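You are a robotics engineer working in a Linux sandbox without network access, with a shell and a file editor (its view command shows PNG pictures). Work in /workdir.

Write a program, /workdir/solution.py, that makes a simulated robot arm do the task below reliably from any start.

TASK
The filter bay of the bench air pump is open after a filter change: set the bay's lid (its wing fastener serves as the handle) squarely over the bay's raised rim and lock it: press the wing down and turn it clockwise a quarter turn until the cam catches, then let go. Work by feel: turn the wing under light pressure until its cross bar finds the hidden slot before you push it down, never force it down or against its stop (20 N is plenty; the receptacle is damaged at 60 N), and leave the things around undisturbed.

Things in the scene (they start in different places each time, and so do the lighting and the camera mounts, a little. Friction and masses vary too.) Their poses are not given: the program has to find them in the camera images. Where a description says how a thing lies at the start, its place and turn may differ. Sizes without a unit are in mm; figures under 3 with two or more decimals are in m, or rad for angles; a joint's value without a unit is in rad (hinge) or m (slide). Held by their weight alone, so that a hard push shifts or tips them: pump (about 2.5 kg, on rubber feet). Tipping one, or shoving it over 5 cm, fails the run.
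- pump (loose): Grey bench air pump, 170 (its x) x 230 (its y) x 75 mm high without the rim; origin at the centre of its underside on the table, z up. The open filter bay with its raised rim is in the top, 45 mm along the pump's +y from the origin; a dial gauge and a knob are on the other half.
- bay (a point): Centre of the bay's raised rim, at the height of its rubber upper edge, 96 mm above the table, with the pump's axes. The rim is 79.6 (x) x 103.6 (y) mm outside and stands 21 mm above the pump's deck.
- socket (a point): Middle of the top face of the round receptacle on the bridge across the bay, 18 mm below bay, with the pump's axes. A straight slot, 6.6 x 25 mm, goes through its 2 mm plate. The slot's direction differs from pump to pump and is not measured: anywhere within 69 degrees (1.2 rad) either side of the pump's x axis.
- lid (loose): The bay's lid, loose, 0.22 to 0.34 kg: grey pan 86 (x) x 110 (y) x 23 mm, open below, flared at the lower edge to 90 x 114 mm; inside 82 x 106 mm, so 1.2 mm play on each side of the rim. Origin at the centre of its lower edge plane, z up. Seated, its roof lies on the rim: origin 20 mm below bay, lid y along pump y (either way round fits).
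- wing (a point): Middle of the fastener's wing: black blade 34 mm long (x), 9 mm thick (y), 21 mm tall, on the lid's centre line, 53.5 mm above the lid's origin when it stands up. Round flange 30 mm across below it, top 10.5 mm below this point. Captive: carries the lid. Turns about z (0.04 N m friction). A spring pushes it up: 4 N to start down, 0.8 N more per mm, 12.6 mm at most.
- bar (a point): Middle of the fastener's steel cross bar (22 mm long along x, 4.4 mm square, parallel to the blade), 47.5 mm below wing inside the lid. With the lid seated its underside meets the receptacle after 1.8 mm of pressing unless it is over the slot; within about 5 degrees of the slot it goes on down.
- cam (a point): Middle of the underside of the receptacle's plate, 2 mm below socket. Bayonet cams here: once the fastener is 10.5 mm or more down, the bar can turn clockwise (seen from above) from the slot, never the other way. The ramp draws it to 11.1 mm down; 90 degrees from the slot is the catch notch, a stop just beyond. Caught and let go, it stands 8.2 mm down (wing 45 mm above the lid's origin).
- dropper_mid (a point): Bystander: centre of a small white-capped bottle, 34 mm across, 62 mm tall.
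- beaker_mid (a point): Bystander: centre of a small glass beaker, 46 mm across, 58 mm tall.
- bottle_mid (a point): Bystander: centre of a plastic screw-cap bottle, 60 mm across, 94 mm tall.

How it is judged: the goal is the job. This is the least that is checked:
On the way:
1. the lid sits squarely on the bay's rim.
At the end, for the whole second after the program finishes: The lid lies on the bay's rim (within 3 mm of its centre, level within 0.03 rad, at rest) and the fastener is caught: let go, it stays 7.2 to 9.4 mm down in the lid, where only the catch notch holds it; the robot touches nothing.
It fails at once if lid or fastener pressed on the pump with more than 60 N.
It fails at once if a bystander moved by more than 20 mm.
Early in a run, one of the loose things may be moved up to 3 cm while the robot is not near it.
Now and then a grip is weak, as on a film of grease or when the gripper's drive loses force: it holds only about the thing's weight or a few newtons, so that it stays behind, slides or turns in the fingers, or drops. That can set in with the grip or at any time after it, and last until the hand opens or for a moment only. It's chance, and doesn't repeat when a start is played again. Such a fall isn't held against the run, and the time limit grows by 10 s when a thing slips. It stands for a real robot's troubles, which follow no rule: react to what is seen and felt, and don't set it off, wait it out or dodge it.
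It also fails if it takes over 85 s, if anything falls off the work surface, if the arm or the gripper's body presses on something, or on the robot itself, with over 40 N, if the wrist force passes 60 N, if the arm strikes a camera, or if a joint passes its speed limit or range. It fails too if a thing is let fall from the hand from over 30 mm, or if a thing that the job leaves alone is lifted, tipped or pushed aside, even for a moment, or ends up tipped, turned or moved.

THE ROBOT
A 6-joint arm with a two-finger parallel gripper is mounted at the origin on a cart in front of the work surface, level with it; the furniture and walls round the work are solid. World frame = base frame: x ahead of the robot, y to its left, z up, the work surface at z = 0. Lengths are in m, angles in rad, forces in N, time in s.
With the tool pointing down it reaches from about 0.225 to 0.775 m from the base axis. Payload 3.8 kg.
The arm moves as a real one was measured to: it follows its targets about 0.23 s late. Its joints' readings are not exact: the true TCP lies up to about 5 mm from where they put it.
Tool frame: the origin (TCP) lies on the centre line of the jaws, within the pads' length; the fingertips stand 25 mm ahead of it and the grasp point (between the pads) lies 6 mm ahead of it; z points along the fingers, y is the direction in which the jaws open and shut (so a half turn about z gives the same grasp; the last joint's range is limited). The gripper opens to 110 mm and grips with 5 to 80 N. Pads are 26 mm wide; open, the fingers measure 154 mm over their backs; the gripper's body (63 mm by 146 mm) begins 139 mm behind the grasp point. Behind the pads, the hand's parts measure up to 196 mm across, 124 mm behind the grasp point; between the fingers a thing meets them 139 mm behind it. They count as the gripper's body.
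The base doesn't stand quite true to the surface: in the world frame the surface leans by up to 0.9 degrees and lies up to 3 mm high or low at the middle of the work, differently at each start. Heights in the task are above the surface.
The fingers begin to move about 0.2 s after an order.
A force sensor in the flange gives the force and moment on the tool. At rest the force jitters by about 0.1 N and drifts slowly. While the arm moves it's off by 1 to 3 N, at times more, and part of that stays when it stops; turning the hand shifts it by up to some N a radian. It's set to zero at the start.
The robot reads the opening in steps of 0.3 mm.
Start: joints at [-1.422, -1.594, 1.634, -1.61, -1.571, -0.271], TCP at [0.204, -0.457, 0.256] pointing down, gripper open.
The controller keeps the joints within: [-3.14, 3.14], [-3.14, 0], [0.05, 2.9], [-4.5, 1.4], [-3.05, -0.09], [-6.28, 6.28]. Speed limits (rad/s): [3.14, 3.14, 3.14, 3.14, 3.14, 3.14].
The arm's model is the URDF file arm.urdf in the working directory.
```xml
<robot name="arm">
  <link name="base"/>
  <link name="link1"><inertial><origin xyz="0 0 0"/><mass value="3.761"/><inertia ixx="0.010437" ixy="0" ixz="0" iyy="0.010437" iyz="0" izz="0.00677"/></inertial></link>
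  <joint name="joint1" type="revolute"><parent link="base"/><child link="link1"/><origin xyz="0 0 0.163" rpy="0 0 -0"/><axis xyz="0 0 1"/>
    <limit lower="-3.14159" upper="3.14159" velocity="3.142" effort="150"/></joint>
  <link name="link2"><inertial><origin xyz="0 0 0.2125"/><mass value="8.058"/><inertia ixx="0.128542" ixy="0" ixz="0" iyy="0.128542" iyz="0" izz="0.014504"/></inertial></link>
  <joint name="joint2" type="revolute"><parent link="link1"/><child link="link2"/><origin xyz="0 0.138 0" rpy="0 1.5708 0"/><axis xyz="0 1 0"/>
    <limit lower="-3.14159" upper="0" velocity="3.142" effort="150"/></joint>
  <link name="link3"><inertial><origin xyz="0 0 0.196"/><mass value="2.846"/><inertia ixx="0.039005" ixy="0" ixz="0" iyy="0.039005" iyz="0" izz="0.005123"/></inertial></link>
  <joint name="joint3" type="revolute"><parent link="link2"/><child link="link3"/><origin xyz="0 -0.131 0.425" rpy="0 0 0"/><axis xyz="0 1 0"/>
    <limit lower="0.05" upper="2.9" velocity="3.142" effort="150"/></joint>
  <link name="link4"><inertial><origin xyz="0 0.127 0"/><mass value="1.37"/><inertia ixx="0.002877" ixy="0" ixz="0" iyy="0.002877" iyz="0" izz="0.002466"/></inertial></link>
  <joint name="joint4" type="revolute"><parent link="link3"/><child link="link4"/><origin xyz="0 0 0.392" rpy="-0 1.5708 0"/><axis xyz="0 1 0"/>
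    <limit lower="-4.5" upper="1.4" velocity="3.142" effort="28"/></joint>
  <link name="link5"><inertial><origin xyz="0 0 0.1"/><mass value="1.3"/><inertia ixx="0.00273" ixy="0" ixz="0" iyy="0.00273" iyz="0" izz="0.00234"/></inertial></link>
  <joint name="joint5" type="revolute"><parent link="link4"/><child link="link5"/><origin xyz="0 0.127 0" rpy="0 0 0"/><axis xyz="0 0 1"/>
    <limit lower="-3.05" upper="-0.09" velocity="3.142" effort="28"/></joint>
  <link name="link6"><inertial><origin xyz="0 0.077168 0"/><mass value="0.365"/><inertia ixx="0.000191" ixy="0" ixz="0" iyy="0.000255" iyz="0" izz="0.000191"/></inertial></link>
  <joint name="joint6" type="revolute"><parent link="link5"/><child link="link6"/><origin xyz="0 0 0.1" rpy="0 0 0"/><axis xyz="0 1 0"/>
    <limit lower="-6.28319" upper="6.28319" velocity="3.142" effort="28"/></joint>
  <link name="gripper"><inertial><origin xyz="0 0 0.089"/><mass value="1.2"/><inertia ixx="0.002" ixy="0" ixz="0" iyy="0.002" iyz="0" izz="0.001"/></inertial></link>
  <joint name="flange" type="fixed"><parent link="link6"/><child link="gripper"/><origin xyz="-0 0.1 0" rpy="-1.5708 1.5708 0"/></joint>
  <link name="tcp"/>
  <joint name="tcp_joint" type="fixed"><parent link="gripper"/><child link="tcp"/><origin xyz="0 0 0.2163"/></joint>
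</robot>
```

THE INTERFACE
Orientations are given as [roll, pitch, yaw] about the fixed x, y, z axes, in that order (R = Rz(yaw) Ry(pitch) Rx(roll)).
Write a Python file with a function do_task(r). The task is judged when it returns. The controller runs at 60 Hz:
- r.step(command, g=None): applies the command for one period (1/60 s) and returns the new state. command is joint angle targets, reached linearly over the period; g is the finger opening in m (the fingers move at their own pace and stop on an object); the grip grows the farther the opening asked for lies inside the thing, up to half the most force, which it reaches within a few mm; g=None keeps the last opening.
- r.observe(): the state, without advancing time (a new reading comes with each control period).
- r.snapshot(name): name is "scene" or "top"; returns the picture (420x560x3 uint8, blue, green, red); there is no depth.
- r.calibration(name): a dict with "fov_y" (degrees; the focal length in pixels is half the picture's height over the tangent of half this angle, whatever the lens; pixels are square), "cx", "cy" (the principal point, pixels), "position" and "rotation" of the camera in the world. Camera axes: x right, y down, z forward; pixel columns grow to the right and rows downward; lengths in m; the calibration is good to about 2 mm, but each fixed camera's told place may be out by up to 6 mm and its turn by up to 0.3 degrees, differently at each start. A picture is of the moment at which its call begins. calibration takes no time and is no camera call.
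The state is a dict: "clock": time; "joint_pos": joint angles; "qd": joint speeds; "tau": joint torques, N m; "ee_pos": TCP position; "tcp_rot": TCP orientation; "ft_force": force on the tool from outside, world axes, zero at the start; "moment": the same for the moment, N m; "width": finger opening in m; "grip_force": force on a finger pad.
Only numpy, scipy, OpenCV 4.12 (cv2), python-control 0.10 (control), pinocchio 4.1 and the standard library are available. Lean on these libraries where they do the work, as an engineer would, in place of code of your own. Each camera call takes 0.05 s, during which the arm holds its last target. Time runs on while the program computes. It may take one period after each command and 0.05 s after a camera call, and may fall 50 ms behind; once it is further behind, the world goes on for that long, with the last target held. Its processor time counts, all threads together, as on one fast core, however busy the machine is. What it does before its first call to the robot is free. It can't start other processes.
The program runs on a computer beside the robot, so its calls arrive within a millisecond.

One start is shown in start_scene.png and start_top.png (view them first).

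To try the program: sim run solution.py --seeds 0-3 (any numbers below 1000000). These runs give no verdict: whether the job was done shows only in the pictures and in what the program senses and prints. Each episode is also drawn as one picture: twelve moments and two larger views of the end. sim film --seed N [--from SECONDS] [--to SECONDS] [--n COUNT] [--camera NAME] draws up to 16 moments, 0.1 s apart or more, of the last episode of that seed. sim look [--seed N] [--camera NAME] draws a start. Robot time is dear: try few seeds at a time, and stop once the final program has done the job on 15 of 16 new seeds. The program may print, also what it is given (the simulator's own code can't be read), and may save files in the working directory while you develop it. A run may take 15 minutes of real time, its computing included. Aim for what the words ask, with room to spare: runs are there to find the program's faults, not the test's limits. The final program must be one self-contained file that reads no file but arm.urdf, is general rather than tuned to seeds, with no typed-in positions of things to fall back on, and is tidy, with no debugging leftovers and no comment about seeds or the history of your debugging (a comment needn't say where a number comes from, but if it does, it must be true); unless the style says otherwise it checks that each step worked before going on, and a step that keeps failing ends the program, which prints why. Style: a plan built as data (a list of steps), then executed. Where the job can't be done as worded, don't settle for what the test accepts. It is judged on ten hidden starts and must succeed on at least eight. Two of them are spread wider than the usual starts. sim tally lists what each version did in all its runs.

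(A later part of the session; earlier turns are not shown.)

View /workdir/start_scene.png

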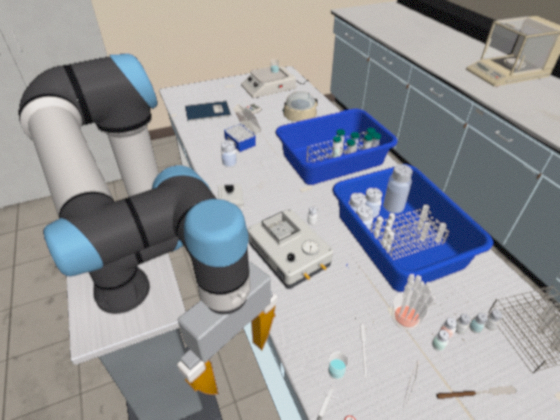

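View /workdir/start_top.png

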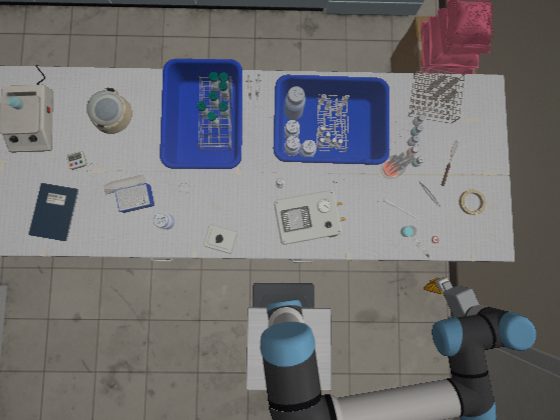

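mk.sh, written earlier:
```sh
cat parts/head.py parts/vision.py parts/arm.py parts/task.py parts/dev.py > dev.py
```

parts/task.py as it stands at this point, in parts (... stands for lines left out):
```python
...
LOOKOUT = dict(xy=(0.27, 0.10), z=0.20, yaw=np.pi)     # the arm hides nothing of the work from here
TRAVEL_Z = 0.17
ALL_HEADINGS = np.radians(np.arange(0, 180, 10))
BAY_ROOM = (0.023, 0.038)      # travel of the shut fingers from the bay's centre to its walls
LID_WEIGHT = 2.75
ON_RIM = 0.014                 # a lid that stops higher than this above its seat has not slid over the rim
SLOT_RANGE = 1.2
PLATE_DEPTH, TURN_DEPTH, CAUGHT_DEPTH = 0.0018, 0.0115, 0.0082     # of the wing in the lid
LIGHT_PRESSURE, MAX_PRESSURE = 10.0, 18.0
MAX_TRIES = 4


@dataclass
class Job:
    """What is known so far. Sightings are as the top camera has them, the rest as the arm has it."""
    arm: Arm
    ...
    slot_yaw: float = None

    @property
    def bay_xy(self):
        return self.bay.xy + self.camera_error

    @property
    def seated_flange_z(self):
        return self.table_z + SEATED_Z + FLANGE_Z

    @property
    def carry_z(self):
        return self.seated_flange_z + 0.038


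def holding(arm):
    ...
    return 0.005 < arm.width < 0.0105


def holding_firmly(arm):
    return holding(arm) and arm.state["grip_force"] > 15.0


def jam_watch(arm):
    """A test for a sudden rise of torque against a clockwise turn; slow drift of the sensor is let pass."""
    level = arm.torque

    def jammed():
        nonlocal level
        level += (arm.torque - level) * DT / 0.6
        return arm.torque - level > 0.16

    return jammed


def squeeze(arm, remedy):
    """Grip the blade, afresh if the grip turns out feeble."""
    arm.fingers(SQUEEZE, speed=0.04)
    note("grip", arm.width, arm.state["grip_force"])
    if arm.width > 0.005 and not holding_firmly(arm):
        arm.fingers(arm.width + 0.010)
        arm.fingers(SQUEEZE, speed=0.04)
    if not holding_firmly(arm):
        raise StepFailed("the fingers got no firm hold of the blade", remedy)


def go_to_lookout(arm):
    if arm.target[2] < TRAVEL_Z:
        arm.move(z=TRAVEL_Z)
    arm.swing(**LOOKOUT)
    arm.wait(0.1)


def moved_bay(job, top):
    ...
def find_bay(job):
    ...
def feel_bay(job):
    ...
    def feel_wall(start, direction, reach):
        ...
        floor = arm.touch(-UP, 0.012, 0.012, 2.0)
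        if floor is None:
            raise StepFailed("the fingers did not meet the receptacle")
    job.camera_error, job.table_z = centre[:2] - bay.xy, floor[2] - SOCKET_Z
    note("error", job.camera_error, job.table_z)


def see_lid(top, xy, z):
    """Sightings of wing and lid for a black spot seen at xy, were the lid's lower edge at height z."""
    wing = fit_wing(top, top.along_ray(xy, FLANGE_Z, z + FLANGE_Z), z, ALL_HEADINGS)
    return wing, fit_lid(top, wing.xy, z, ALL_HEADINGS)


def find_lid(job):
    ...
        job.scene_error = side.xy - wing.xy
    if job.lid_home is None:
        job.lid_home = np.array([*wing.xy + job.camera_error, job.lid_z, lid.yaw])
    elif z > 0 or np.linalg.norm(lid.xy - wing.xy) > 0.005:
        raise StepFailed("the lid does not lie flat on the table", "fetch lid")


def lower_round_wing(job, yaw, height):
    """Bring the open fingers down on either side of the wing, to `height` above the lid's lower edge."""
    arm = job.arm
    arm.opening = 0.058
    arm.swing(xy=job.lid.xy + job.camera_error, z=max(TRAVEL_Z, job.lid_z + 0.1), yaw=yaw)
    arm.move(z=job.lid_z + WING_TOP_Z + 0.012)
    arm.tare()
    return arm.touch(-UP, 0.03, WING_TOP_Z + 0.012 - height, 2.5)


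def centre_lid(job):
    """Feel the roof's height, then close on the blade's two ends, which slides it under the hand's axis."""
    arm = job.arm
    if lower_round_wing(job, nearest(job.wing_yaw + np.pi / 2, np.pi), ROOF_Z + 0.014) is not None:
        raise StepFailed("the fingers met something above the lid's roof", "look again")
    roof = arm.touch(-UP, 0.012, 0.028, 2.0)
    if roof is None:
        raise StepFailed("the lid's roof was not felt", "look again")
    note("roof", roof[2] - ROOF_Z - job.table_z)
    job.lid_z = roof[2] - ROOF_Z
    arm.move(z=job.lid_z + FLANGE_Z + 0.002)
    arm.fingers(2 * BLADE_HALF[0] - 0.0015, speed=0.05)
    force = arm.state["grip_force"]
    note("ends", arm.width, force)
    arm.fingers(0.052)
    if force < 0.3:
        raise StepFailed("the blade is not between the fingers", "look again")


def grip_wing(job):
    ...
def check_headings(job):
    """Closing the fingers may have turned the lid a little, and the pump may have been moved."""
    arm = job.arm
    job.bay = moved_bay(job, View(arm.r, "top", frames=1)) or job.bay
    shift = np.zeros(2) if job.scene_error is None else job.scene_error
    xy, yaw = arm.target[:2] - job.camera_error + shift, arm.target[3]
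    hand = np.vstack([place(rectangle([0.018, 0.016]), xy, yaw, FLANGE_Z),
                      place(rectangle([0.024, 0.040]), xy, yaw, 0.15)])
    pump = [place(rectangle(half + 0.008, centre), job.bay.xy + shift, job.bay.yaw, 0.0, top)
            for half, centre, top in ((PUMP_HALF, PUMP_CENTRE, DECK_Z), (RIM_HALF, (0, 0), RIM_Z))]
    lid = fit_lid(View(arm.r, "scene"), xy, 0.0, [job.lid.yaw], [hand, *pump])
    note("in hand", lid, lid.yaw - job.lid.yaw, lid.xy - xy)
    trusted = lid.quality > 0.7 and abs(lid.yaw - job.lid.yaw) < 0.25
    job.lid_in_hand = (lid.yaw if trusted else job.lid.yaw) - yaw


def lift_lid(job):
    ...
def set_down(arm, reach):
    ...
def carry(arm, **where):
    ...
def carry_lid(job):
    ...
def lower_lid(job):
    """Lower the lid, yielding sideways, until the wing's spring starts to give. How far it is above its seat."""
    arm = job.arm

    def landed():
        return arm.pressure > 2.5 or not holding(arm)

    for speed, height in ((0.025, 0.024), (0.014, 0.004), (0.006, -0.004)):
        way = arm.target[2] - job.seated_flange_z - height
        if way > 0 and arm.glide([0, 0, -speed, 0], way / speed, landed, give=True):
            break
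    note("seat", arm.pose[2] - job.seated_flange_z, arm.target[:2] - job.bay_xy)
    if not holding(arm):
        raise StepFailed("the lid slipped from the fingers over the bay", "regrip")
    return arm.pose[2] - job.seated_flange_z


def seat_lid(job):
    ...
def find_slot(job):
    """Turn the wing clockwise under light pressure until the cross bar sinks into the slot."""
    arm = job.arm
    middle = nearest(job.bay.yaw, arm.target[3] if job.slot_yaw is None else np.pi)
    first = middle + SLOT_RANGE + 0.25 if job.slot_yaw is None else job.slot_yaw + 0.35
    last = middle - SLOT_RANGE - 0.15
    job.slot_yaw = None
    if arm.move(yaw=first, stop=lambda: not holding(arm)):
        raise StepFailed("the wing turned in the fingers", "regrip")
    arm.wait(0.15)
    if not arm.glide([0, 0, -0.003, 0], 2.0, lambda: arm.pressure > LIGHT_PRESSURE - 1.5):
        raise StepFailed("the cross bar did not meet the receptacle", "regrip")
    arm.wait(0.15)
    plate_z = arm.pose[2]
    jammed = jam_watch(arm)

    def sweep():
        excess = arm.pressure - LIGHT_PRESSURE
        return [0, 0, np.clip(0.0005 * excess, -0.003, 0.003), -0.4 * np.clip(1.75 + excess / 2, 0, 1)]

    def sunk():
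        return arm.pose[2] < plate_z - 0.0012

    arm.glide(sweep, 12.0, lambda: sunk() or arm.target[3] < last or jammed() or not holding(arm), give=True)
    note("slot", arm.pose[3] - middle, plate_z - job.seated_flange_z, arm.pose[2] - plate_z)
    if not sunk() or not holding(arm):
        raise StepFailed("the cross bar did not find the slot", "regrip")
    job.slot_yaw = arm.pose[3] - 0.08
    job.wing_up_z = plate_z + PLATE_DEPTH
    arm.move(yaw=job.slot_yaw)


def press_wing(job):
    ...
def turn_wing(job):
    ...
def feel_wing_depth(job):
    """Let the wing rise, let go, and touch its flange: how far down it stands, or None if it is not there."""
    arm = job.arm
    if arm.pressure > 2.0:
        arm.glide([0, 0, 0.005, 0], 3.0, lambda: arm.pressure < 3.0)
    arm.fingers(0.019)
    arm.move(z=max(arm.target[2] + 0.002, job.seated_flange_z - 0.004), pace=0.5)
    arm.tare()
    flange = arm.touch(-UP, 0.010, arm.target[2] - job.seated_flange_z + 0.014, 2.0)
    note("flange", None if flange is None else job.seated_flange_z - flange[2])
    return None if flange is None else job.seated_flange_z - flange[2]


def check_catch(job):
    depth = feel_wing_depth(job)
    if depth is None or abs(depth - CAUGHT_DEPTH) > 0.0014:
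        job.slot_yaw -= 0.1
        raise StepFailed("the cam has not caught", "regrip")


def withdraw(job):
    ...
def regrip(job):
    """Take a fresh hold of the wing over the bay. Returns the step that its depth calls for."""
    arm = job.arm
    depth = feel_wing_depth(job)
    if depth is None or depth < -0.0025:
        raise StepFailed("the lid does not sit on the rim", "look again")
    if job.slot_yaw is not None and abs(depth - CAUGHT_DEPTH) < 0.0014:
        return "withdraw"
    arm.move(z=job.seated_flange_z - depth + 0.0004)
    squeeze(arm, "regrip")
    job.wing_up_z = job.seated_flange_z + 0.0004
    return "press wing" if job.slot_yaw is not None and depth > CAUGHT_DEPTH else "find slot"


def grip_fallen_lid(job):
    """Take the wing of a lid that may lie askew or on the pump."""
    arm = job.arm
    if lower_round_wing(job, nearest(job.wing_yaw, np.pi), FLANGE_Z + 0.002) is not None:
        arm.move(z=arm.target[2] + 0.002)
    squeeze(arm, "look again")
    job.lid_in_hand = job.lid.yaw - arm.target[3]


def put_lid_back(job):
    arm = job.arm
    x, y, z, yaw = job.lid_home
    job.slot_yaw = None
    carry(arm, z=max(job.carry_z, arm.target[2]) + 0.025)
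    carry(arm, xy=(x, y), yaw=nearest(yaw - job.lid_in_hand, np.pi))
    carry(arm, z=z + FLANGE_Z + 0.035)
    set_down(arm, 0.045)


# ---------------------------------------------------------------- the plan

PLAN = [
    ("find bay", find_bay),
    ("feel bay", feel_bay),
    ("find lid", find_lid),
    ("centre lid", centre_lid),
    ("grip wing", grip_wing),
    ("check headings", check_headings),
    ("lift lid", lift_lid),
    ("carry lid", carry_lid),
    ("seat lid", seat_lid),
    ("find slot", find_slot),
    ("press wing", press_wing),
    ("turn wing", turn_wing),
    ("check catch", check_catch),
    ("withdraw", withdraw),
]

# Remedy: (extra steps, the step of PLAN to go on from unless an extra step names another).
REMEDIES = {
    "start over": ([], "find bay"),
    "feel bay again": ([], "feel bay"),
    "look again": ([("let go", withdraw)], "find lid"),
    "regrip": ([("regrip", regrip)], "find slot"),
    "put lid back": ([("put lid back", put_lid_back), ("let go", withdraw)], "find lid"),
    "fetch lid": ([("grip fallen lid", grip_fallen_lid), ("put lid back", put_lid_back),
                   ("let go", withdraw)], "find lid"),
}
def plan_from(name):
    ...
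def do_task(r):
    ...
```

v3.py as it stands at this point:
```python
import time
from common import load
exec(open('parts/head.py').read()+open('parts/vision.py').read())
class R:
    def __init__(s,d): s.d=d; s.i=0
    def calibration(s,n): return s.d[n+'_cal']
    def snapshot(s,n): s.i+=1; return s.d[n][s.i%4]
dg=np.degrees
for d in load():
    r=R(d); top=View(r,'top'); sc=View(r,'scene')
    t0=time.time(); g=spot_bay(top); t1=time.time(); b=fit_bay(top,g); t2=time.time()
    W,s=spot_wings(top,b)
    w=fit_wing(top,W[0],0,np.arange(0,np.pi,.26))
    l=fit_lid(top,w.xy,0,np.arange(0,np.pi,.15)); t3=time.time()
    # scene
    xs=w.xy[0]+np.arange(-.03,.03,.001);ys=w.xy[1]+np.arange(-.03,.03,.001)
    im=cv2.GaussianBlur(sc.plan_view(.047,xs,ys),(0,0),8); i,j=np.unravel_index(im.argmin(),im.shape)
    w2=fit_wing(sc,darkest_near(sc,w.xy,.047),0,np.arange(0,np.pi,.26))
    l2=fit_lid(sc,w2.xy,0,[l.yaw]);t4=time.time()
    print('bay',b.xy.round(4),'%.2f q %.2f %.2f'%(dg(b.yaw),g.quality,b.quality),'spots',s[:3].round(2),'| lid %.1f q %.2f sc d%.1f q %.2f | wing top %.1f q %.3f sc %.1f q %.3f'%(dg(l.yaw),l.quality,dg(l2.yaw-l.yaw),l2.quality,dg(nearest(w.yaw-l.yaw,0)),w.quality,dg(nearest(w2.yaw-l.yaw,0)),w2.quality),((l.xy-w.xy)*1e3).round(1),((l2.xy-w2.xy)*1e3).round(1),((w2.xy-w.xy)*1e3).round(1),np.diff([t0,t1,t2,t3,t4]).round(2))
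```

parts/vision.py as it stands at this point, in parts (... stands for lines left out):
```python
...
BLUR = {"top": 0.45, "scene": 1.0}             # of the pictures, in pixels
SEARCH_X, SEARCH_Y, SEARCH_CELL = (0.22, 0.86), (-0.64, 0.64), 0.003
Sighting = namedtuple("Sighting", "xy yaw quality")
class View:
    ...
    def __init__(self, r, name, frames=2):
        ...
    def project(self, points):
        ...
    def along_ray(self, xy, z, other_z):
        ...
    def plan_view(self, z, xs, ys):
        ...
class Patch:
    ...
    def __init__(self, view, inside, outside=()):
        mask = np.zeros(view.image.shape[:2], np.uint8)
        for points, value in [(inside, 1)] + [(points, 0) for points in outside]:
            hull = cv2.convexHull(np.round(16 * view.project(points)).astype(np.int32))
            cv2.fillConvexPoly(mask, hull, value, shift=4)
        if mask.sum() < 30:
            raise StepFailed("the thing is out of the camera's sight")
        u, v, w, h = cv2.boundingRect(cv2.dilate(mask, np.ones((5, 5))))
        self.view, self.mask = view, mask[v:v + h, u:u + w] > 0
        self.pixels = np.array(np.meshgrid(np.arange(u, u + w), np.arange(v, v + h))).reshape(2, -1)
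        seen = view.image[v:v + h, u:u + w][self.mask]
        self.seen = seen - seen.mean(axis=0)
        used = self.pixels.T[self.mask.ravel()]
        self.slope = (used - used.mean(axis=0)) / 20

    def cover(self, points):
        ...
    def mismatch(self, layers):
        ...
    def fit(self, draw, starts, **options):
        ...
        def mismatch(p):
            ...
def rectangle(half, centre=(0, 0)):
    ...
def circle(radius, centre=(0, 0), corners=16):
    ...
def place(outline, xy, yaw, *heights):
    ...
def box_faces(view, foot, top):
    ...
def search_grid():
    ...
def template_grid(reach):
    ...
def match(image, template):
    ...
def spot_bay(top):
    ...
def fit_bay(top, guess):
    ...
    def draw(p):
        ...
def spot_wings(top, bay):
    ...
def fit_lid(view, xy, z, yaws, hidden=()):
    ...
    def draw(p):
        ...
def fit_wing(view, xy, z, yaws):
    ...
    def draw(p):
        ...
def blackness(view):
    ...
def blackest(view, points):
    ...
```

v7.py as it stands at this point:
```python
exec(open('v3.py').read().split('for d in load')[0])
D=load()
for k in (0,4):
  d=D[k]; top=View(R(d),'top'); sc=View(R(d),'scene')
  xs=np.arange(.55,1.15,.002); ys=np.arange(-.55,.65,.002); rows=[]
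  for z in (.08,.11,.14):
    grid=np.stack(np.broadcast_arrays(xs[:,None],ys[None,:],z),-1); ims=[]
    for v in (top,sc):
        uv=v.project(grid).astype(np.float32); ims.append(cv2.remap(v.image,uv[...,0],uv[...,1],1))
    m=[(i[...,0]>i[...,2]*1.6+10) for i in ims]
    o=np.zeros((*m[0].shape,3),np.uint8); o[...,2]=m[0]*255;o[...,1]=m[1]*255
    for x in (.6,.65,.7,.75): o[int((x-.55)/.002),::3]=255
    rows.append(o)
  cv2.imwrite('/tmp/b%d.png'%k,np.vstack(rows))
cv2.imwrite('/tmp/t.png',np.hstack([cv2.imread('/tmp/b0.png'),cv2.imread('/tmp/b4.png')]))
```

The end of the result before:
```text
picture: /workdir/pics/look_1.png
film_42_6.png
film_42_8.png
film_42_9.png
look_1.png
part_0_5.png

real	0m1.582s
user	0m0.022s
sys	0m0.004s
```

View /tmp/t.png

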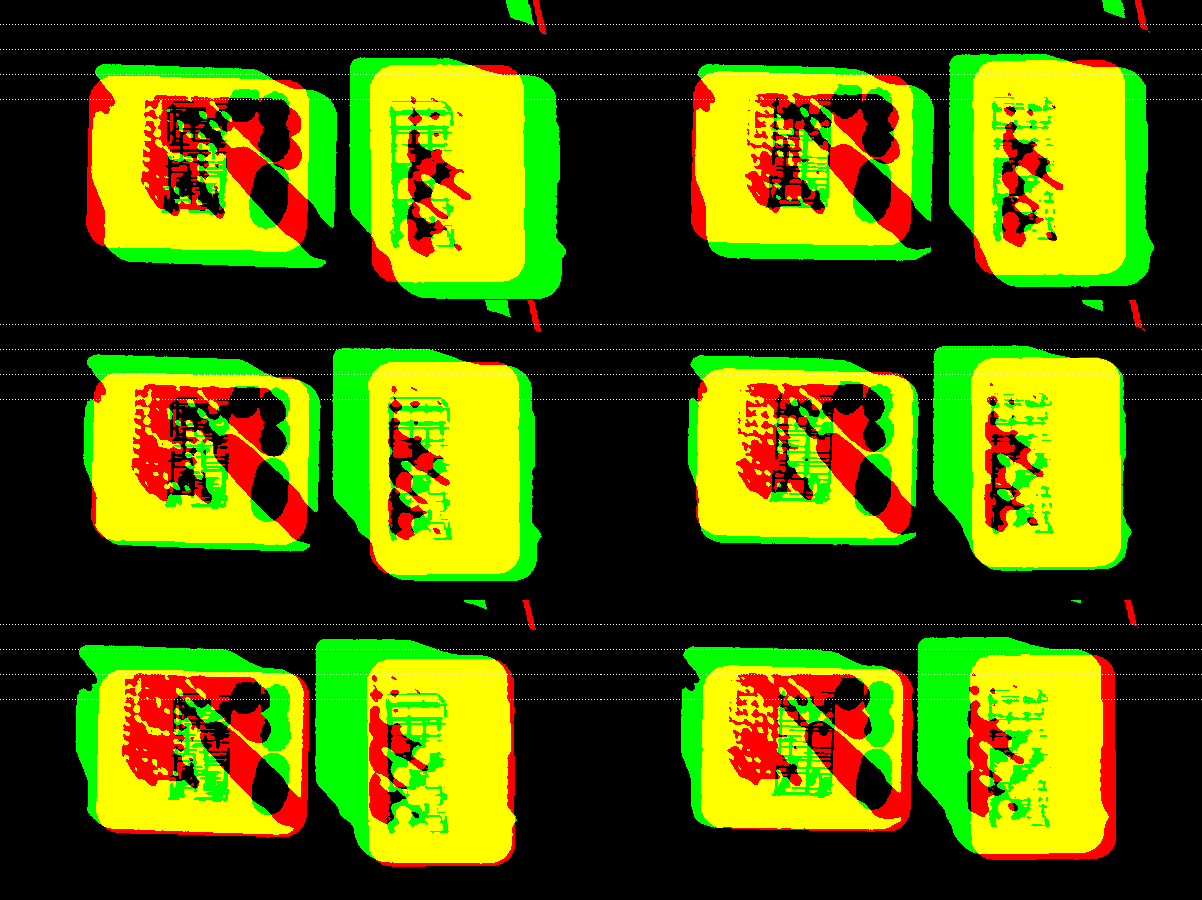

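```bash
cd /workdir; python3 - <<'E'
s=open('parts/task.py').read()
a=s.index('def jam_watch'); b=s.index('def squeeze')
s=s[:a]+'''def jam_watch(arm, way=CLOCKWISE):
    """A test for torque that builds up against a turn faster than the sensor drifts with the hand's yaw."""
    level, yaw = -way * arm.torque, arm.pose[3]

    def jammed():
        nonlocal level, yaw
        level = min(-way * arm.torque + 0.02, level + 0.7 * abs(arm.pose[3] - yaw))
        yaw = arm.pose[3]
        return -way * arm.torque - level > 0.16

    return jammed


'''+s[b:]
s=s.replace("MAX_TRIES = 4","CLOCKWISE = -1\nMAX_TRIES = 4")
s=s.replace("return self.seated_flange_z + 0.038",'''"""Fingertip height at which the lid clears the pump and the things around it."""
        return self.seated_flange_z + 0.056''')
s=s.replace("((0.025, 0.024)","((0.035, 0.025)")
s=s.replace("z=max(job.carry_z, arm.target[2]) + 0.025)","z=max(job.carry_z, arm.target[2] + 0.04))")
s=s.replace("nearest(job.bay.yaw, arm.target[3] if job.slot_yaw is None else np.pi)","nearest(job.bay.yaw, np.pi)")
s=s.replace('''    if arm.move(yaw=first, stop=lambda: not holding(arm)):
        raise StepFailed("the wing turned in the fingers", "regrip")''','''    jammed = jam_watch(arm, -CLOCKWISE)
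    if arm.move(yaw=first, stop=lambda: jammed() or not holding(arm)):
        raise StepFailed("the raised wing does not turn freely with the hand", "regrip")''')
open('parts/task.py','w').write(s)
s=open('parts/vision.py').read()
s=s.replace('''camera's sight")''','''camera's sight", "look again")''')
open('parts/vision.py','w').write(s)
E
mkdir -p looks; for i in $(seq 100 139); do f=$(sim look --seed $i --camera top | awk '{print $2}'); mv $f looks/$i.png; done; cp start_top.png looks/000.png
cat > v8.py <<'E'
exec(open('v3.py').read().split('for d in load')[0])
import glob
cal=dict(load()[0]['top_cal']); cal['position']=np.array([.41,.053,1.403]); cal['rotation']=np.array([-3.056,0,-1.58])
O=[]
for f in sorted(glob.glob('looks/*')):
    im=cv2.imread(f); top=View(R({'top_cal':cal,'top':[im]*4}),'top')
    g=spot_bay(top); b=fit_bay(top,g); S=[]
    for xy in spot_wings(top,b)[:3]:
        w=fit_wing(top,xy,0,np.radians(np.arange(0,180,10))); S.append((w,fit_lid(top,w.xy,0,np.radians(np.arange(0,180,10)))))
    w,l=S[0]
    print(f,im.shape,b.xy.round(2),'%.0f q %.2f %.2f'%(dg(b.yaw),g.quality,b.quality),w.xy.round(2),'d %.0f'%dg(nearest(w.yaw-l.yaw,0)),((l.xy-w.xy)*1e3).round(1),[('%.2f %.2f'%(w.quality,l.quality)) for w,l in S])
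    im=cv2.resize(im,None,fx=2,fy=2,interpolation=cv2.INTER_CUBIC)
    for P in (place(rectangle(RIM_HALF),b.xy,b.yaw,RIM_Z),place(rectangle(LID_HALF),l.xy,l.yaw,ROOF_Z)):
        for p in top.project(P): cv2.circle(im,tuple((p*2+.5).astype(int)),1,(0,0,255),-1)
    O.append(im[320:540,340:800])
O+=[O[0]*0]*(-len(O)%4)
cv2.imwrite('/tmp/t.png',np.vstack([np.hstack(O[i:i+4]) for i in range(0,len(O),4)]))
E
OMP_NUM_THREADS=1 python3 v8.py
```

View /tmp/t.png

```text
looks/000.png (420, 560, 3) [ 0.49 -0.02] 10 q 1.25 0.92 [0.41 0.28] d -7 [-0.3  0.1] ['0.98 0.48', '0.63 0.11', '0.59 -0.07']
looks/100.png (420, 560, 3) [ 0.49 -0.14] -8 q 1.36 0.94 [0.53 0.18] d -16 [1.  0.9] ['0.98 0.88', '0.51 0.31']
looks/101.png (420, 560, 3) [0.46 0.21] 7 q 1.35 0.91 [ 0.51 -0.21] d -15 [ 1.1 -2.4] ['0.99 0.87', '0.54 -0.06', '0.63 0.02']
looks/102.png (420, 560, 3) [ 0.56 -0.01] 1 q 1.35 0.93 [0.45 0.22] d -7 [1.1 2.1] ['0.98 0.82', '0.55 0.04', '0.82 0.05']
looks/103.png (420, 560, 3) [0.55 0.22] 15 q 1.34 0.94 [ 0.43 -0.28] d -6 [-0.6 -1.7] ['0.99 0.91', '0.50 0.38', '0.69 -0.01']
looks/104.png (420, 560, 3) [ 0.55 -0.07] -5 q 1.37 0.94 [0.51 0.3 ] d 18 [-0.3  0.2] ['0.99 0.86', '0.82 0.07', '0.54 -0.04']
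looks/105.png (420, 560, 3) [ 0.54 -0.05] 7 q 1.36 0.95 [0.49 0.17] d -12 [0.5 0.5] ['0.98 0.89', '0.55 -0.07', '0.81 0.05']
looks/106.png (420, 560, 3) [0.52 0.39] 3 q 1.32 0.95 [ 0.56 -0.09] d -23 [-0.3 -0.6] ['0.98 0.86', '0.53 -0.01', '0.55 0.08']
looks/107.png (420, 560, 3) [ 0.52 -0.1 ] 13 q 1.34 0.95 [0.46 0.21] d 13 [1.  0.2] ['0.99 0.88', '0.61 -0.00', '0.80 0.07']
looks/108.png (420, 560, 3) [ 0.55 -0.15] -1 q 1.34 0.93 [0.51 0.14] d 8 [0.5 0.3] ['0.99 0.82', '0.88 0.05', '0.83 0.00']
looks/109.png (420, 560, 3) [0.44 0.26] -1 q 1.35 0.92 [ 0.59 -0.07] d 24 [ 0.2 -0.2] ['0.99 0.95', '0.55 -0.00', '0.56 0.00']
looks/110.png (420, 560, 3) [0.45 0.3 ] 4 q 1.29 0.93 [ 0.5  -0.26] d -5 [-0.1 -1.7] ['0.98 0.76', '0.36 0.10', '0.79 0.18']
looks/111.png (420, 560, 3) [ 0.43 -0.19] 11 q 1.30 0.91 [0.43 0.12] d -16 [-0.7 -0.5] ['0.99 0.66', '0.60 0.06', '0.75 0.06']
looks/112.png (420, 560, 3) [ 0.57 -0.09] -8 q 1.37 0.95 [0.47 0.21] d 11 [-0.1  0.9] ['0.99 0.90', '0.76 0.06', '0.79 0.05']
looks/113.png (420, 560, 3) [ 0.46 -0.18] 7 q 1.33 0.89 [0.61 0.31] d 11 [0.9 1.6] ['0.99 0.91', '0.56 0.12']
looks/114.png (420, 560, 3) [0.49 0.19] 10 q 1.36 0.95 [ 0.46 -0.29] d -16 [ 0.1 -1.5] ['0.99 0.94', '0.51 0.03', '0.60 0.04']
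looks/115.png (420, 560, 3) [0.51 0.21] 14 q 1.36 0.95 [ 0.59 -0.28] d -3 [ 0.6 -1.3] ['0.98 0.93', '0.53 -0.07', '0.57 0.03']
looks/116.png (420, 560, 3) [ 0.45 -0.03] 16 q 1.37 0.95 [0.52 0.37] d -2 [0.6 1.1] ['0.99 0.95', '0.78 0.07', '0.77 0.05']
looks/117.png (420, 560, 3) [ 0.49 -0.08] -0 q 1.23 0.92 [0.58 0.1 ] d 4 [ 2.1 -0.8] ['0.99 0.50', '0.84 0.05', '0.51 -0.07']
looks/118.png (420, 560, 3) [0.54 0.24] -4 q 1.38 0.92 [ 0.54 -0.06] d 12 [ 1.4 -0.5] ['0.99 0.84', '0.52 -0.01', '0.53 -0.01']
looks/119.png (420, 560, 3) [ 0.51 -0.14] -3 q 1.33 0.95 [0.51 0.33] d 21 [0.5 2. ] ['0.98 0.92', '0.56 0.02', '0.74 0.10']
looks/120.png (420, 560, 3) [ 0.5  -0.03] 10 q 1.35 0.94 [0.51 0.33] d 9 [0.6 1.7] ['0.99 0.93', '0.53 -0.05', '0.73 0.07']
looks/121.png (420, 560, 3) [ 0.45 -0.04] 8 q 1.33 0.89 [0.55 0.18] d -25 [1.3 2.9] ['0.99 0.71', '0.90 0.08', '0.85 0.09']
looks/122.png (420, 560, 3) [ 0.57 -0.16] -2 q 1.40 0.95 [0.63 0.14] d 27 [0.5 0.6] ['0.99 0.92', '0.52 0.02', '0.74 0.06']
looks/123.png (420, 560, 3) [0.47 0.2 ] -5 q 1.30 0.93 [ 0.52 -0.13] d 19 [1.8 0.8] ['0.99 0.74', '0.54 0.09', '0.50 -0.02']
looks/124.png (420, 560, 3) [0.5  0.27] 13 q 1.35 0.92 [ 0.6  -0.22] d -8 [ 0.4 -1.3] ['0.98 0.88', '0.55 -0.06', '0.47 0.01']
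looks/125.png (420, 560, 3) [ 0.52 -0.15] -5 q 1.39 0.96 [0.5  0.33] d -14 [0.3 1. ] ['0.98 0.90', '0.52 0.39', '0.73 0.07']
looks/126.png (420, 560, 3) [0.46 0.  ] 20 q 1.32 0.93 [0.48 0.32] d -13 [0.2 0.5] ['0.99 0.89', '0.86 0.05', '0.86 -0.02']
looks/127.png (420, 560, 3) [ 0.51 -0.06] 17 q 1.36 0.95 [0.45 0.24] d -19 [0.3 0.8] ['0.99 0.90', '0.53 -0.09', '0.79 0.08']
looks/128.png (420, 560, 3) [0.47 0.31] 4 q 1.28 0.93 [ 0.53 -0.19] d -6 [ 0.9 -1. ] ['0.99 0.80', '0.56 0.03', '0.33 0.09']
looks/129.png (420, 560, 3) [0.47 0.33] 15 q 1.33 0.94 [ 0.51 -0.21] d -8 [ 0.7 -0.3] ['0.99 0.87', '0.57 -0.08', '0.49 0.03']
looks/130.png (420, 560, 3) [0.47 0.4 ] 4 q 1.34 0.95 [ 0.47 -0.15] d -24 [ 0.4 -1.6] ['0.99 0.93', '0.52 -0.06']
looks/131.png (420, 560, 3) [ 0.49 -0.09] -6 q 1.36 0.93 [0.54 0.33] d 17 [0.3 2. ] ['0.99 0.90', '0.49 0.16', '0.51 0.03']
looks/132.png (420, 560, 3) [0.53 0.3 ] 14 q 1.32 0.93 [ 0.48 -0.19] d -9 [-0.1 -1.2] ['0.99 0.81', '0.65 0.17', '0.57 -0.06']
looks/133.png (420, 560, 3) [ 0.53 -0.05] 9 q 1.29 0.92 [0.57 0.33] d 3 [1.7 0.2] ['0.99 0.80', '0.58 -0.08', '0.86 0.08']
looks/134.png (420, 560, 3) [0.44 0.36] 13 q 1.36 0.95 [ 0.6  -0.16] d -11 [-0.1 -0.9] ['0.99 0.90', '0.50 -0.05']
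looks/135.png (420, 560, 3) [ 0.51 -0.12] 18 q 1.33 0.89 [0.55 0.16] d 9 [2.5 1.9] ['0.99 0.71', '0.70 0.02', '0.56 -0.01']
looks/136.png (420, 560, 3) [ 0.51 -0.13] -0 q 1.36 0.93 [0.56 0.3 ] d 13 [1.1 2.3] ['0.99 0.86', '0.52 0.03', '0.83 0.05']
looks/137.png (420, 560, 3) [ 0.59 -0.16] 10 q 1.35 0.95 [0.64 0.13] d -5 [0.4 0.5] ['0.98 0.92', '0.52 -0.05', '0.69 0.04']
looks/138.png (420, 560, 3) [ 0.51 -0.08] 17 q 1.31 0.94 [0.49 0.18] d 11 [0.2 0.9] ['0.98 0.77', '0.83 0.06', '0.78 0.04']
looks/139.png (420, 560, 3) [ 0.42 -0.02] -9 q 1.34 0.95 [0.43 0.31] d 14 [-0.6  1.2] ['0.99 0.92', '0.47 -0.03', '0.79 0.06']
```

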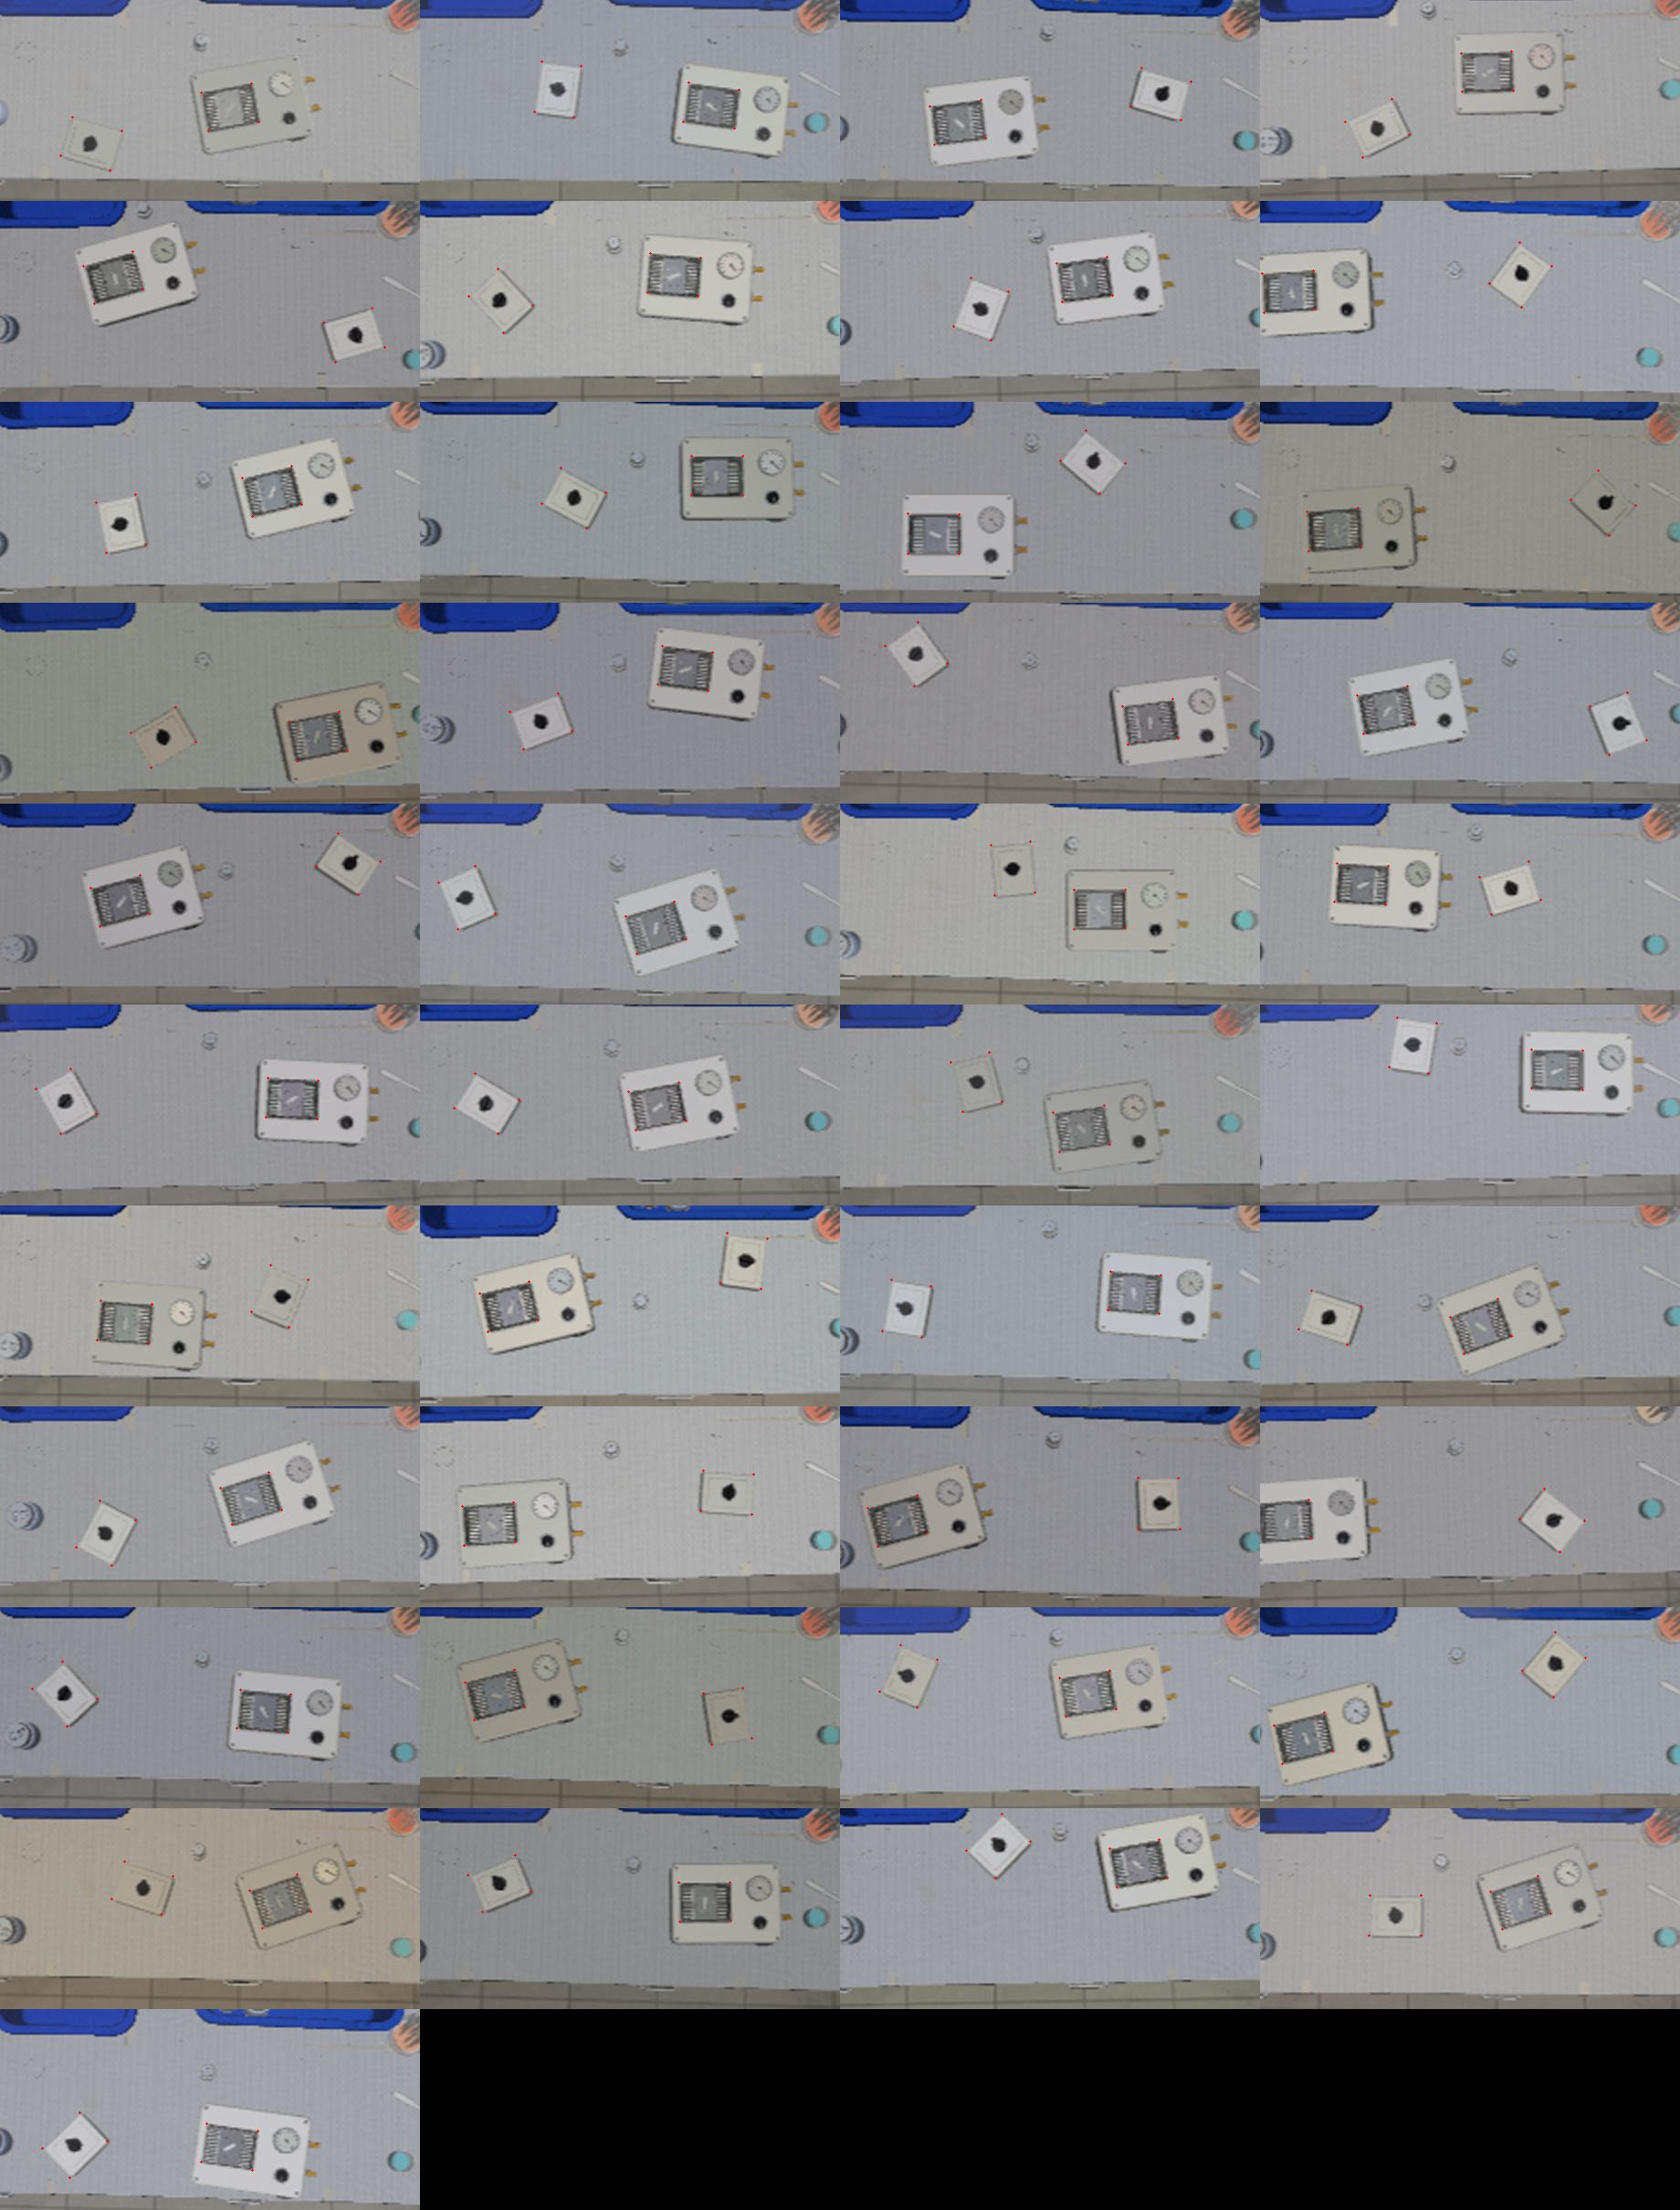

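```bash
cd /workdir; python3 - <<'E'
s=open('parts/task.py').read()
a=s.index('def see_lid'); b=s.index('def lower_round_wing')
s=s[:a]+'''def see_lid(top, spot, z):
    """Sightings of wing and lid for a spot from spot_wings, were the lid's lower edge at height z."""
    wing = fit_wing(top, top.along_ray(spot, FLANGE_Z, z + FLANGE_Z), z, ALL_HEADINGS)
    return wing, fit_lid(top, wing.xy, z, ALL_HEADINGS)


def pick_lid(top, bay):
    """The black spot that looks most like the wing on its lid, and the sightings of both."""
    def likeness(candidate):
        _, wing, lid = candidate
        return wing.quality + 0.1 * lid.quality

    best = max(((spot, *see_lid(top, spot, 0.0)) for spot in spot_wings(top, bay)[:3]), key=likeness, default=None)
    if best is None or likeness(best) < 0.94:
        raise StepFailed("the lid's wing is not to be seen", "look again")
    return best


def find_lid(job):
    """Sight lid and wing. At first the lid is on the table; after a fall both cameras give its height."""
    arm, first_time = job.arm, job.lid_home is None
    go_to_lookout(arm)
    top, scene = View(arm.r, "top"), View(arm.r, "scene")
    moved = moved_bay(job, top)
    if moved and first_time:
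        raise StepFailed("the pump has been moved", "start over")
    job.bay = moved or job.bay
    spot, wing, lid = pick_lid(top, job.bay)

    if first_time:
        near = place(template_grid(0.024).reshape(-1, 2), wing.xy, 0, FLANGE_Z)
    else:
        near = np.array([[*top.along_ray(wing.xy, FLANGE_Z, h) + job.scene_error, h]
                         for h in FLANGE_Z + np.arange(-0.01, 0.11, 0.002)])
    flange = blackest(scene, near)
    z = flange[2] - FLANGE_Z if flange[2] > FLANGE_Z + 0.014 else 0.0
    if z:
        wing, lid = see_lid(top, spot, z)
    side = fit_wing(scene, flange[:2], z, ALL_HEADINGS)
    note("lid", wing, lid, side, z)
    gap = nearest(side.yaw - wing.yaw, 0.0)
    job.wing_yaw = wing.yaw + (0.6 * gap if side.quality > 0.97 and abs(gap) < 0.3 else 0.0)
    job.lid, job.lid_z = lid._replace(xy=wing.xy), job.table_z + z

    if first_time:
        job.scene_error = side.xy - wing.xy if side.quality > 0.9 else np.zeros(2)
        job.lid_home = np.array([*job.lid_xy, job.lid_z, lid.yaw])
    elif z or np.linalg.norm(lid.xy - wing.xy) > 0.005:
        raise StepFailed("the lid does not lie flat on the table", "fetch lid")


'''+s[b:]
s=s.replace('''    @property
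    def seated_flange_z''','''    @property
    def lid_xy(self):
        return self.lid.xy + self.camera_error

    @property
    def seated_flange_z''')
s=s.replace("xy=job.lid.xy + job.camera_error","xy=job.lid_xy")
s=s.replace('''    """Bring the open fingers down on either side of the wing, to `height` above the lid's lower edge."""''','''    """Lower the open fingers round the wing to `height` above the lid's lower edge; false if stopped short."""''')
s=s.replace("0.012 - height, 2.5)","0.012 - height, 2.5) is None")
s=s.replace('''    if lower_round_wing(job, nearest(job.wing_yaw + np.pi / 2, np.pi), ROOF_Z + 0.014) is not None:
        raise StepFailed("the fingers met something above the lid's roof", "look again")''','''    if not lower_round_wing(job, nearest(job.wing_yaw + np.pi / 2, np.pi), ROOF_Z + 0.014):
        fallen = np.linalg.norm(job.lid_xy - job.lid_home[:2]) > 0.04
        raise StepFailed("the fingers met something above the lid's roof", "fetch lid" if fallen else "look again")''')
s=s.replace("    if lower_round_wing(job, nearest(job.wing_yaw, np.pi), FLANGE_Z + 0.002) is not None:","    if arm.target[2] < TRAVEL_Z:\n        arm.move(z=TRAVEL_Z)\n    if not lower_round_wing(job, nearest(job.wing_yaw, np.pi), FLANGE_Z + 0.002):")
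s=s.replace('''    shift = np.zeros(2) if job.scene_error is None else job.scene_error
''','').replace("job.camera_error + shift","job.camera_error + job.scene_error").replace("job.bay.xy + shift","job.bay.xy + job.scene_error")
s=s.replace('''    "feel bay again": ([], "feel bay"),
''','')
s=s.replace('''    """Let the wing rise, let go, and touch its flange: how far down it stands, or None if it is not there."""''','''    """Let the wing rise, let go, and touch its flange: how far down it stands, or None if it is not there."""''')
s=s.replace('''        raise StepFailed("the cam has not caught", "regrip")
''','''        raise StepFailed("the cam has not caught", "regrip")
    print(f"Let go, the wing stands {1000 * depth:.1f} mm down.")
''')
s=s.replace("        job.slot_yaw -= 0.1\n","        job.slot_yaw -= 0.1        # so that the next turn goes a little farther\n")
s=s.replace('''    if job.slot_yaw is not None and abs(depth - CAUGHT_DEPTH) < 0.0014:''','''    if job.slot_yaw is not None and caught(depth):''')
s=s.replace("if depth is None or abs(depth - CAUGHT_DEPTH) > 0.0014:","if depth is None or not caught(depth):")
s=s.replace('''def jam_watch''','''def caught(depth):
    return abs(depth - CAUGHT_DEPTH) < 0.0012


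def jam_watch''')
open('parts/task.py','w').write(s)
E
sh mk.sh; cat dev.py parts/fault.py > f.py; cat >> f.py <<'E'
FAULTS={'99417':('turn wing',1.0,0.0115,99),'35526':('carry lid',0.55,0.0093,.6),'77496':('',0,(0.006,-0.005,0),0),'58227':('carry lid',1.25,0.0093,.5),'00257':('find slot',2.6,0.0115,.6)}
E
sim run f.py --seeds 0,3,4,6,9 | grep -v -e span -e spots -e moved
```

```text
seed 0: ran (54.97 s, 0.62 s of it while the program computed)
  peaks (forces smoothed over 0.04 s; joint_speed as a share of its limit): {'wrist_N': 12.88, 'joint_speed': 0.66}
  printed:
    FAULT ('find slot', 2.6, 0.0115, 0.6)
    key 00257
    15.2 error [-0.0019 -0.0049] 0.0018
    17.1 lid [0.6049 0.3232 2.0665 0.9836] [0.6054 0.3244 1.7727 0.8764] [0.6051 0.3374 2.1349 0.9953] 0.0
    22.3 roof 0.0038
    23.5 ends 0.0325 5.2701
    27.5 grip 0.0068 40.0552
    27.5 in hand [0.6054 0.3351 1.7567 0.9708] -0.016 [ 0.0003 -0.0022]
    34.2 seat 0.0005 [-0.  0.]
    37.1 slot 1.1572 -0.0015 -0.0003
    37.1 s: 'find slot' failed: the cross bar did not find the slot; remedy: regrip.
    39.4 flange -0.0001
    40.5 grip 0.0068 40.0564
    44.4 slot 0.8133 -0.0016 -0.0012
    46.4 down 0.0114 13.3234
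    49.5 turned False 91.148
    52.4 flange 0.008
    Let go, the wing stands 8.0 mm down.
    The lid is on the rim and its fastener has caught.
seed 3: ran (57.24 s, 0.64 s of it while the program computed)
  peaks (forces smoothed over 0.04 s; joint_speed as a share of its limit): {'wrist_N': 13.09, 'joint_speed': 0.62}
  printed:
    FAULT ('turn wing', 1.0, 0.0115, 99)
    key 99417
    16.2 error [0.0028 0.003 ] -0.0024
    17.8 lid [ 0.5811 -0.2984  0.7556  0.9855] [ 0.5822 -0.2997  1.0594  0.8821] [ 0.579  -0.2958  0.7486  0.9961] 0.0
    23.4 roof 0.0002
    24.7 ends 0.0325 5.2452
    28.7 grip 0.0068 40.0215
    28.7 in hand [ 0.5835 -0.2932  1.0688  0.924 ] 0.0094 [0.0045 0.0026]
    35.3 seat 0.001 [-0.  0.]
    42.5 slot -0.1534 -0.0012 -0.0012
    44.4 down 0.0114 13.0472
    45.7 turned True 44.6907
    45.7 s: 'turn wing' failed: the wing turned in the fingers; remedy: regrip.
    48.2 flange 0.0097
    49.3 grip 0.0068 39.9169
    49.9 down 0.0114 13.579
    51.8 turned False 91.148
    54.6 flange 0.0076
    Let go, the wing stands 7.6 mm down.
    The lid is on the rim and its fastener has caught.
seed 4: ran (66.05 s, 1.12 s of it while the program computed)
  peaks (forces smoothed over 0.04 s; joint_speed as a share of its limit): {'wrist_N': 12.91, 'joint_speed': 0.61}
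  printed:
    FAULT ('carry lid', 0.55, 0.0093, 0.6)
    key 35526
    16.6 error [ 0.0067 -0.0083] 0.0036
    18.6 lid [0.5225 0.2841 2.834  0.9848] [0.5222 0.2847 2.7091 0.9126] [0.5209 0.2838 2.7134 0.9934] 0.0
    24.0 roof -0.0006
    25.2 ends 0.0325 5.2889
    29.2 grip 0.0068 40.0723
    29.2 in hand [0.5216 0.2805 2.7107 0.9611] 0.0015 [ 0.0007 -0.0032]
    32.4 s: 'carry lid' failed: the lid slipped from the fingers; remedy: look again.
    34.9 lid [0.5671 0.0741 2.8583 0.9898] [0.568  0.0741 2.8034 0.8862] [0.5668 0.0723 2.7938 0.9925] 0.0
    40.5 roof -0.0006
    41.8 ends 0.0325 5.2684
    45.8 grip 0.0068 40.1577
    45.8 in hand [0.5674 0.0744 2.8156 0.939 ] 0.0121 [0.0018 0.0006]
    51.7 seat 0.0004 [ 0. -0.]
    55.5 slot 1.0751 -0.0017 -0.0012
    57.4 down 0.0115 12.6376
    60.6 turned False 91.148
    63.4 flange 0.008
    Let go, the wing stands 8.0 mm down.
    The lid is on the rim and its fastener has caught.
seed 6: ran (78.63 s, 1.12 s of it while the program computed)
  peaks (forces smoothed over 0.04 s; joint_speed as a share of its limit): {'wrist_N': 12.78, 'joint_speed': 0.71}
  printed:
    FAULT ('', 0, (0.006, -0.005, 0), 0)
    key 77496
    15.4 error [ 0.0016 -0.0028] 0.0028
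    17.2 lid [0.5261 0.2614 1.8118 0.9895] [0.5266 0.2623 2.1425 0.9049] [0.5311 0.2768 1.8378 0.9955] 0.0
    22.5 roof 0.0008
    23.8 ends 0.0325 5.2653
    27.8 grip 0.0068 40.0449
    27.8 in hand [0.5282 0.276  2.1308 0.9603] -0.0116 [-0.0029 -0.0009]
    32.3 seat 0.0203 [0. 0.]
    33.2 seat 0.0201 [0. 0.]
    34.1 seat 0.0201 [0. 0.]
    34.1 s: 'seat lid' failed: the lid comes down on top of the rim; remedy: put lid back.
    42.0 lid [0.5235 0.2598 1.823  0.9863] [0.5237 0.2609 2.1414 0.9056] [0.5282 0.276  1.7821 0.9955] 0.0
    47.3 roof 0.0008
    48.5 ends 0.0325 5.1808
    52.5 grip 0.0068 40.0487
    52.5 in hand [0.5256 0.2744 2.1187 0.9669] -0.0228 [-0.0029 -0.0008]
    58.8 seat 0.0005 [ 0. -0.]
    68.1 slot -0.9734 -0.0015 -0.0012
    70.0 down 0.0114 13.2458
    73.2 turned False 91.148
    76.0 flange 0.008
    Let go, the wing stands 8.0 mm down.
    The lid is on the rim and its fastener has caught.
seed 9: ran (57.08 s, 0.62 s of it while the program computed)
  peaks (forces smoothed over 0.04 s; joint_speed as a share of its limit): {'wrist_N': 13.06, 'joint_speed': 0.69}
  printed:
    FAULT ('carry lid', 1.25, 0.0093, 0.5)
    key 58227
    15.4 error [-0.0026 -0.0028] -0.0012
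    17.3 lid [ 0.5967 -0.0538  1.4867  0.9868] [ 0.5969 -0.0537  1.5617  0.8681] [ 0.589  -0.0498  1.4488  0.9864] 0.0
    22.6 roof 0.001
    23.9 ends 0.0325 5.244
    27.9 grip 0.0068 40.0601
    27.9 in hand [ 0.5905 -0.0472  1.5221  0.9029] -0.0396 [0.0015 0.0025]
    31.4 seat 0.056 [0. 0.]
    31.4 s: 'seat lid' failed: the lid slipped from the fingers over the bay; remedy: regrip.
    38.7 flange -0.0003
    39.8 grip 0.0068 40.0408
    46.5 slot 0.0111 -0.0015 -0.0012
    48.5 down 0.0114 13.5138
    51.6 turned False 91.148
    54.4 flange 0.0078
    Let go, the wing stands 7.8 mm down.
    The lid is on the rim and its fastener has caught.
seed 0 drawn, picture: /workdir/pics/film_47_0.png
seed 3 drawn, picture: /workdir/pics/film_47_3.png
seed 4 drawn, picture: /workdir/pics/film_47_4.png
seed 6 drawn, picture: /workdir/pics/film_47_6.png
seed 9 drawn, picture: /workdir/pics/film_47_9.png
5 run
```

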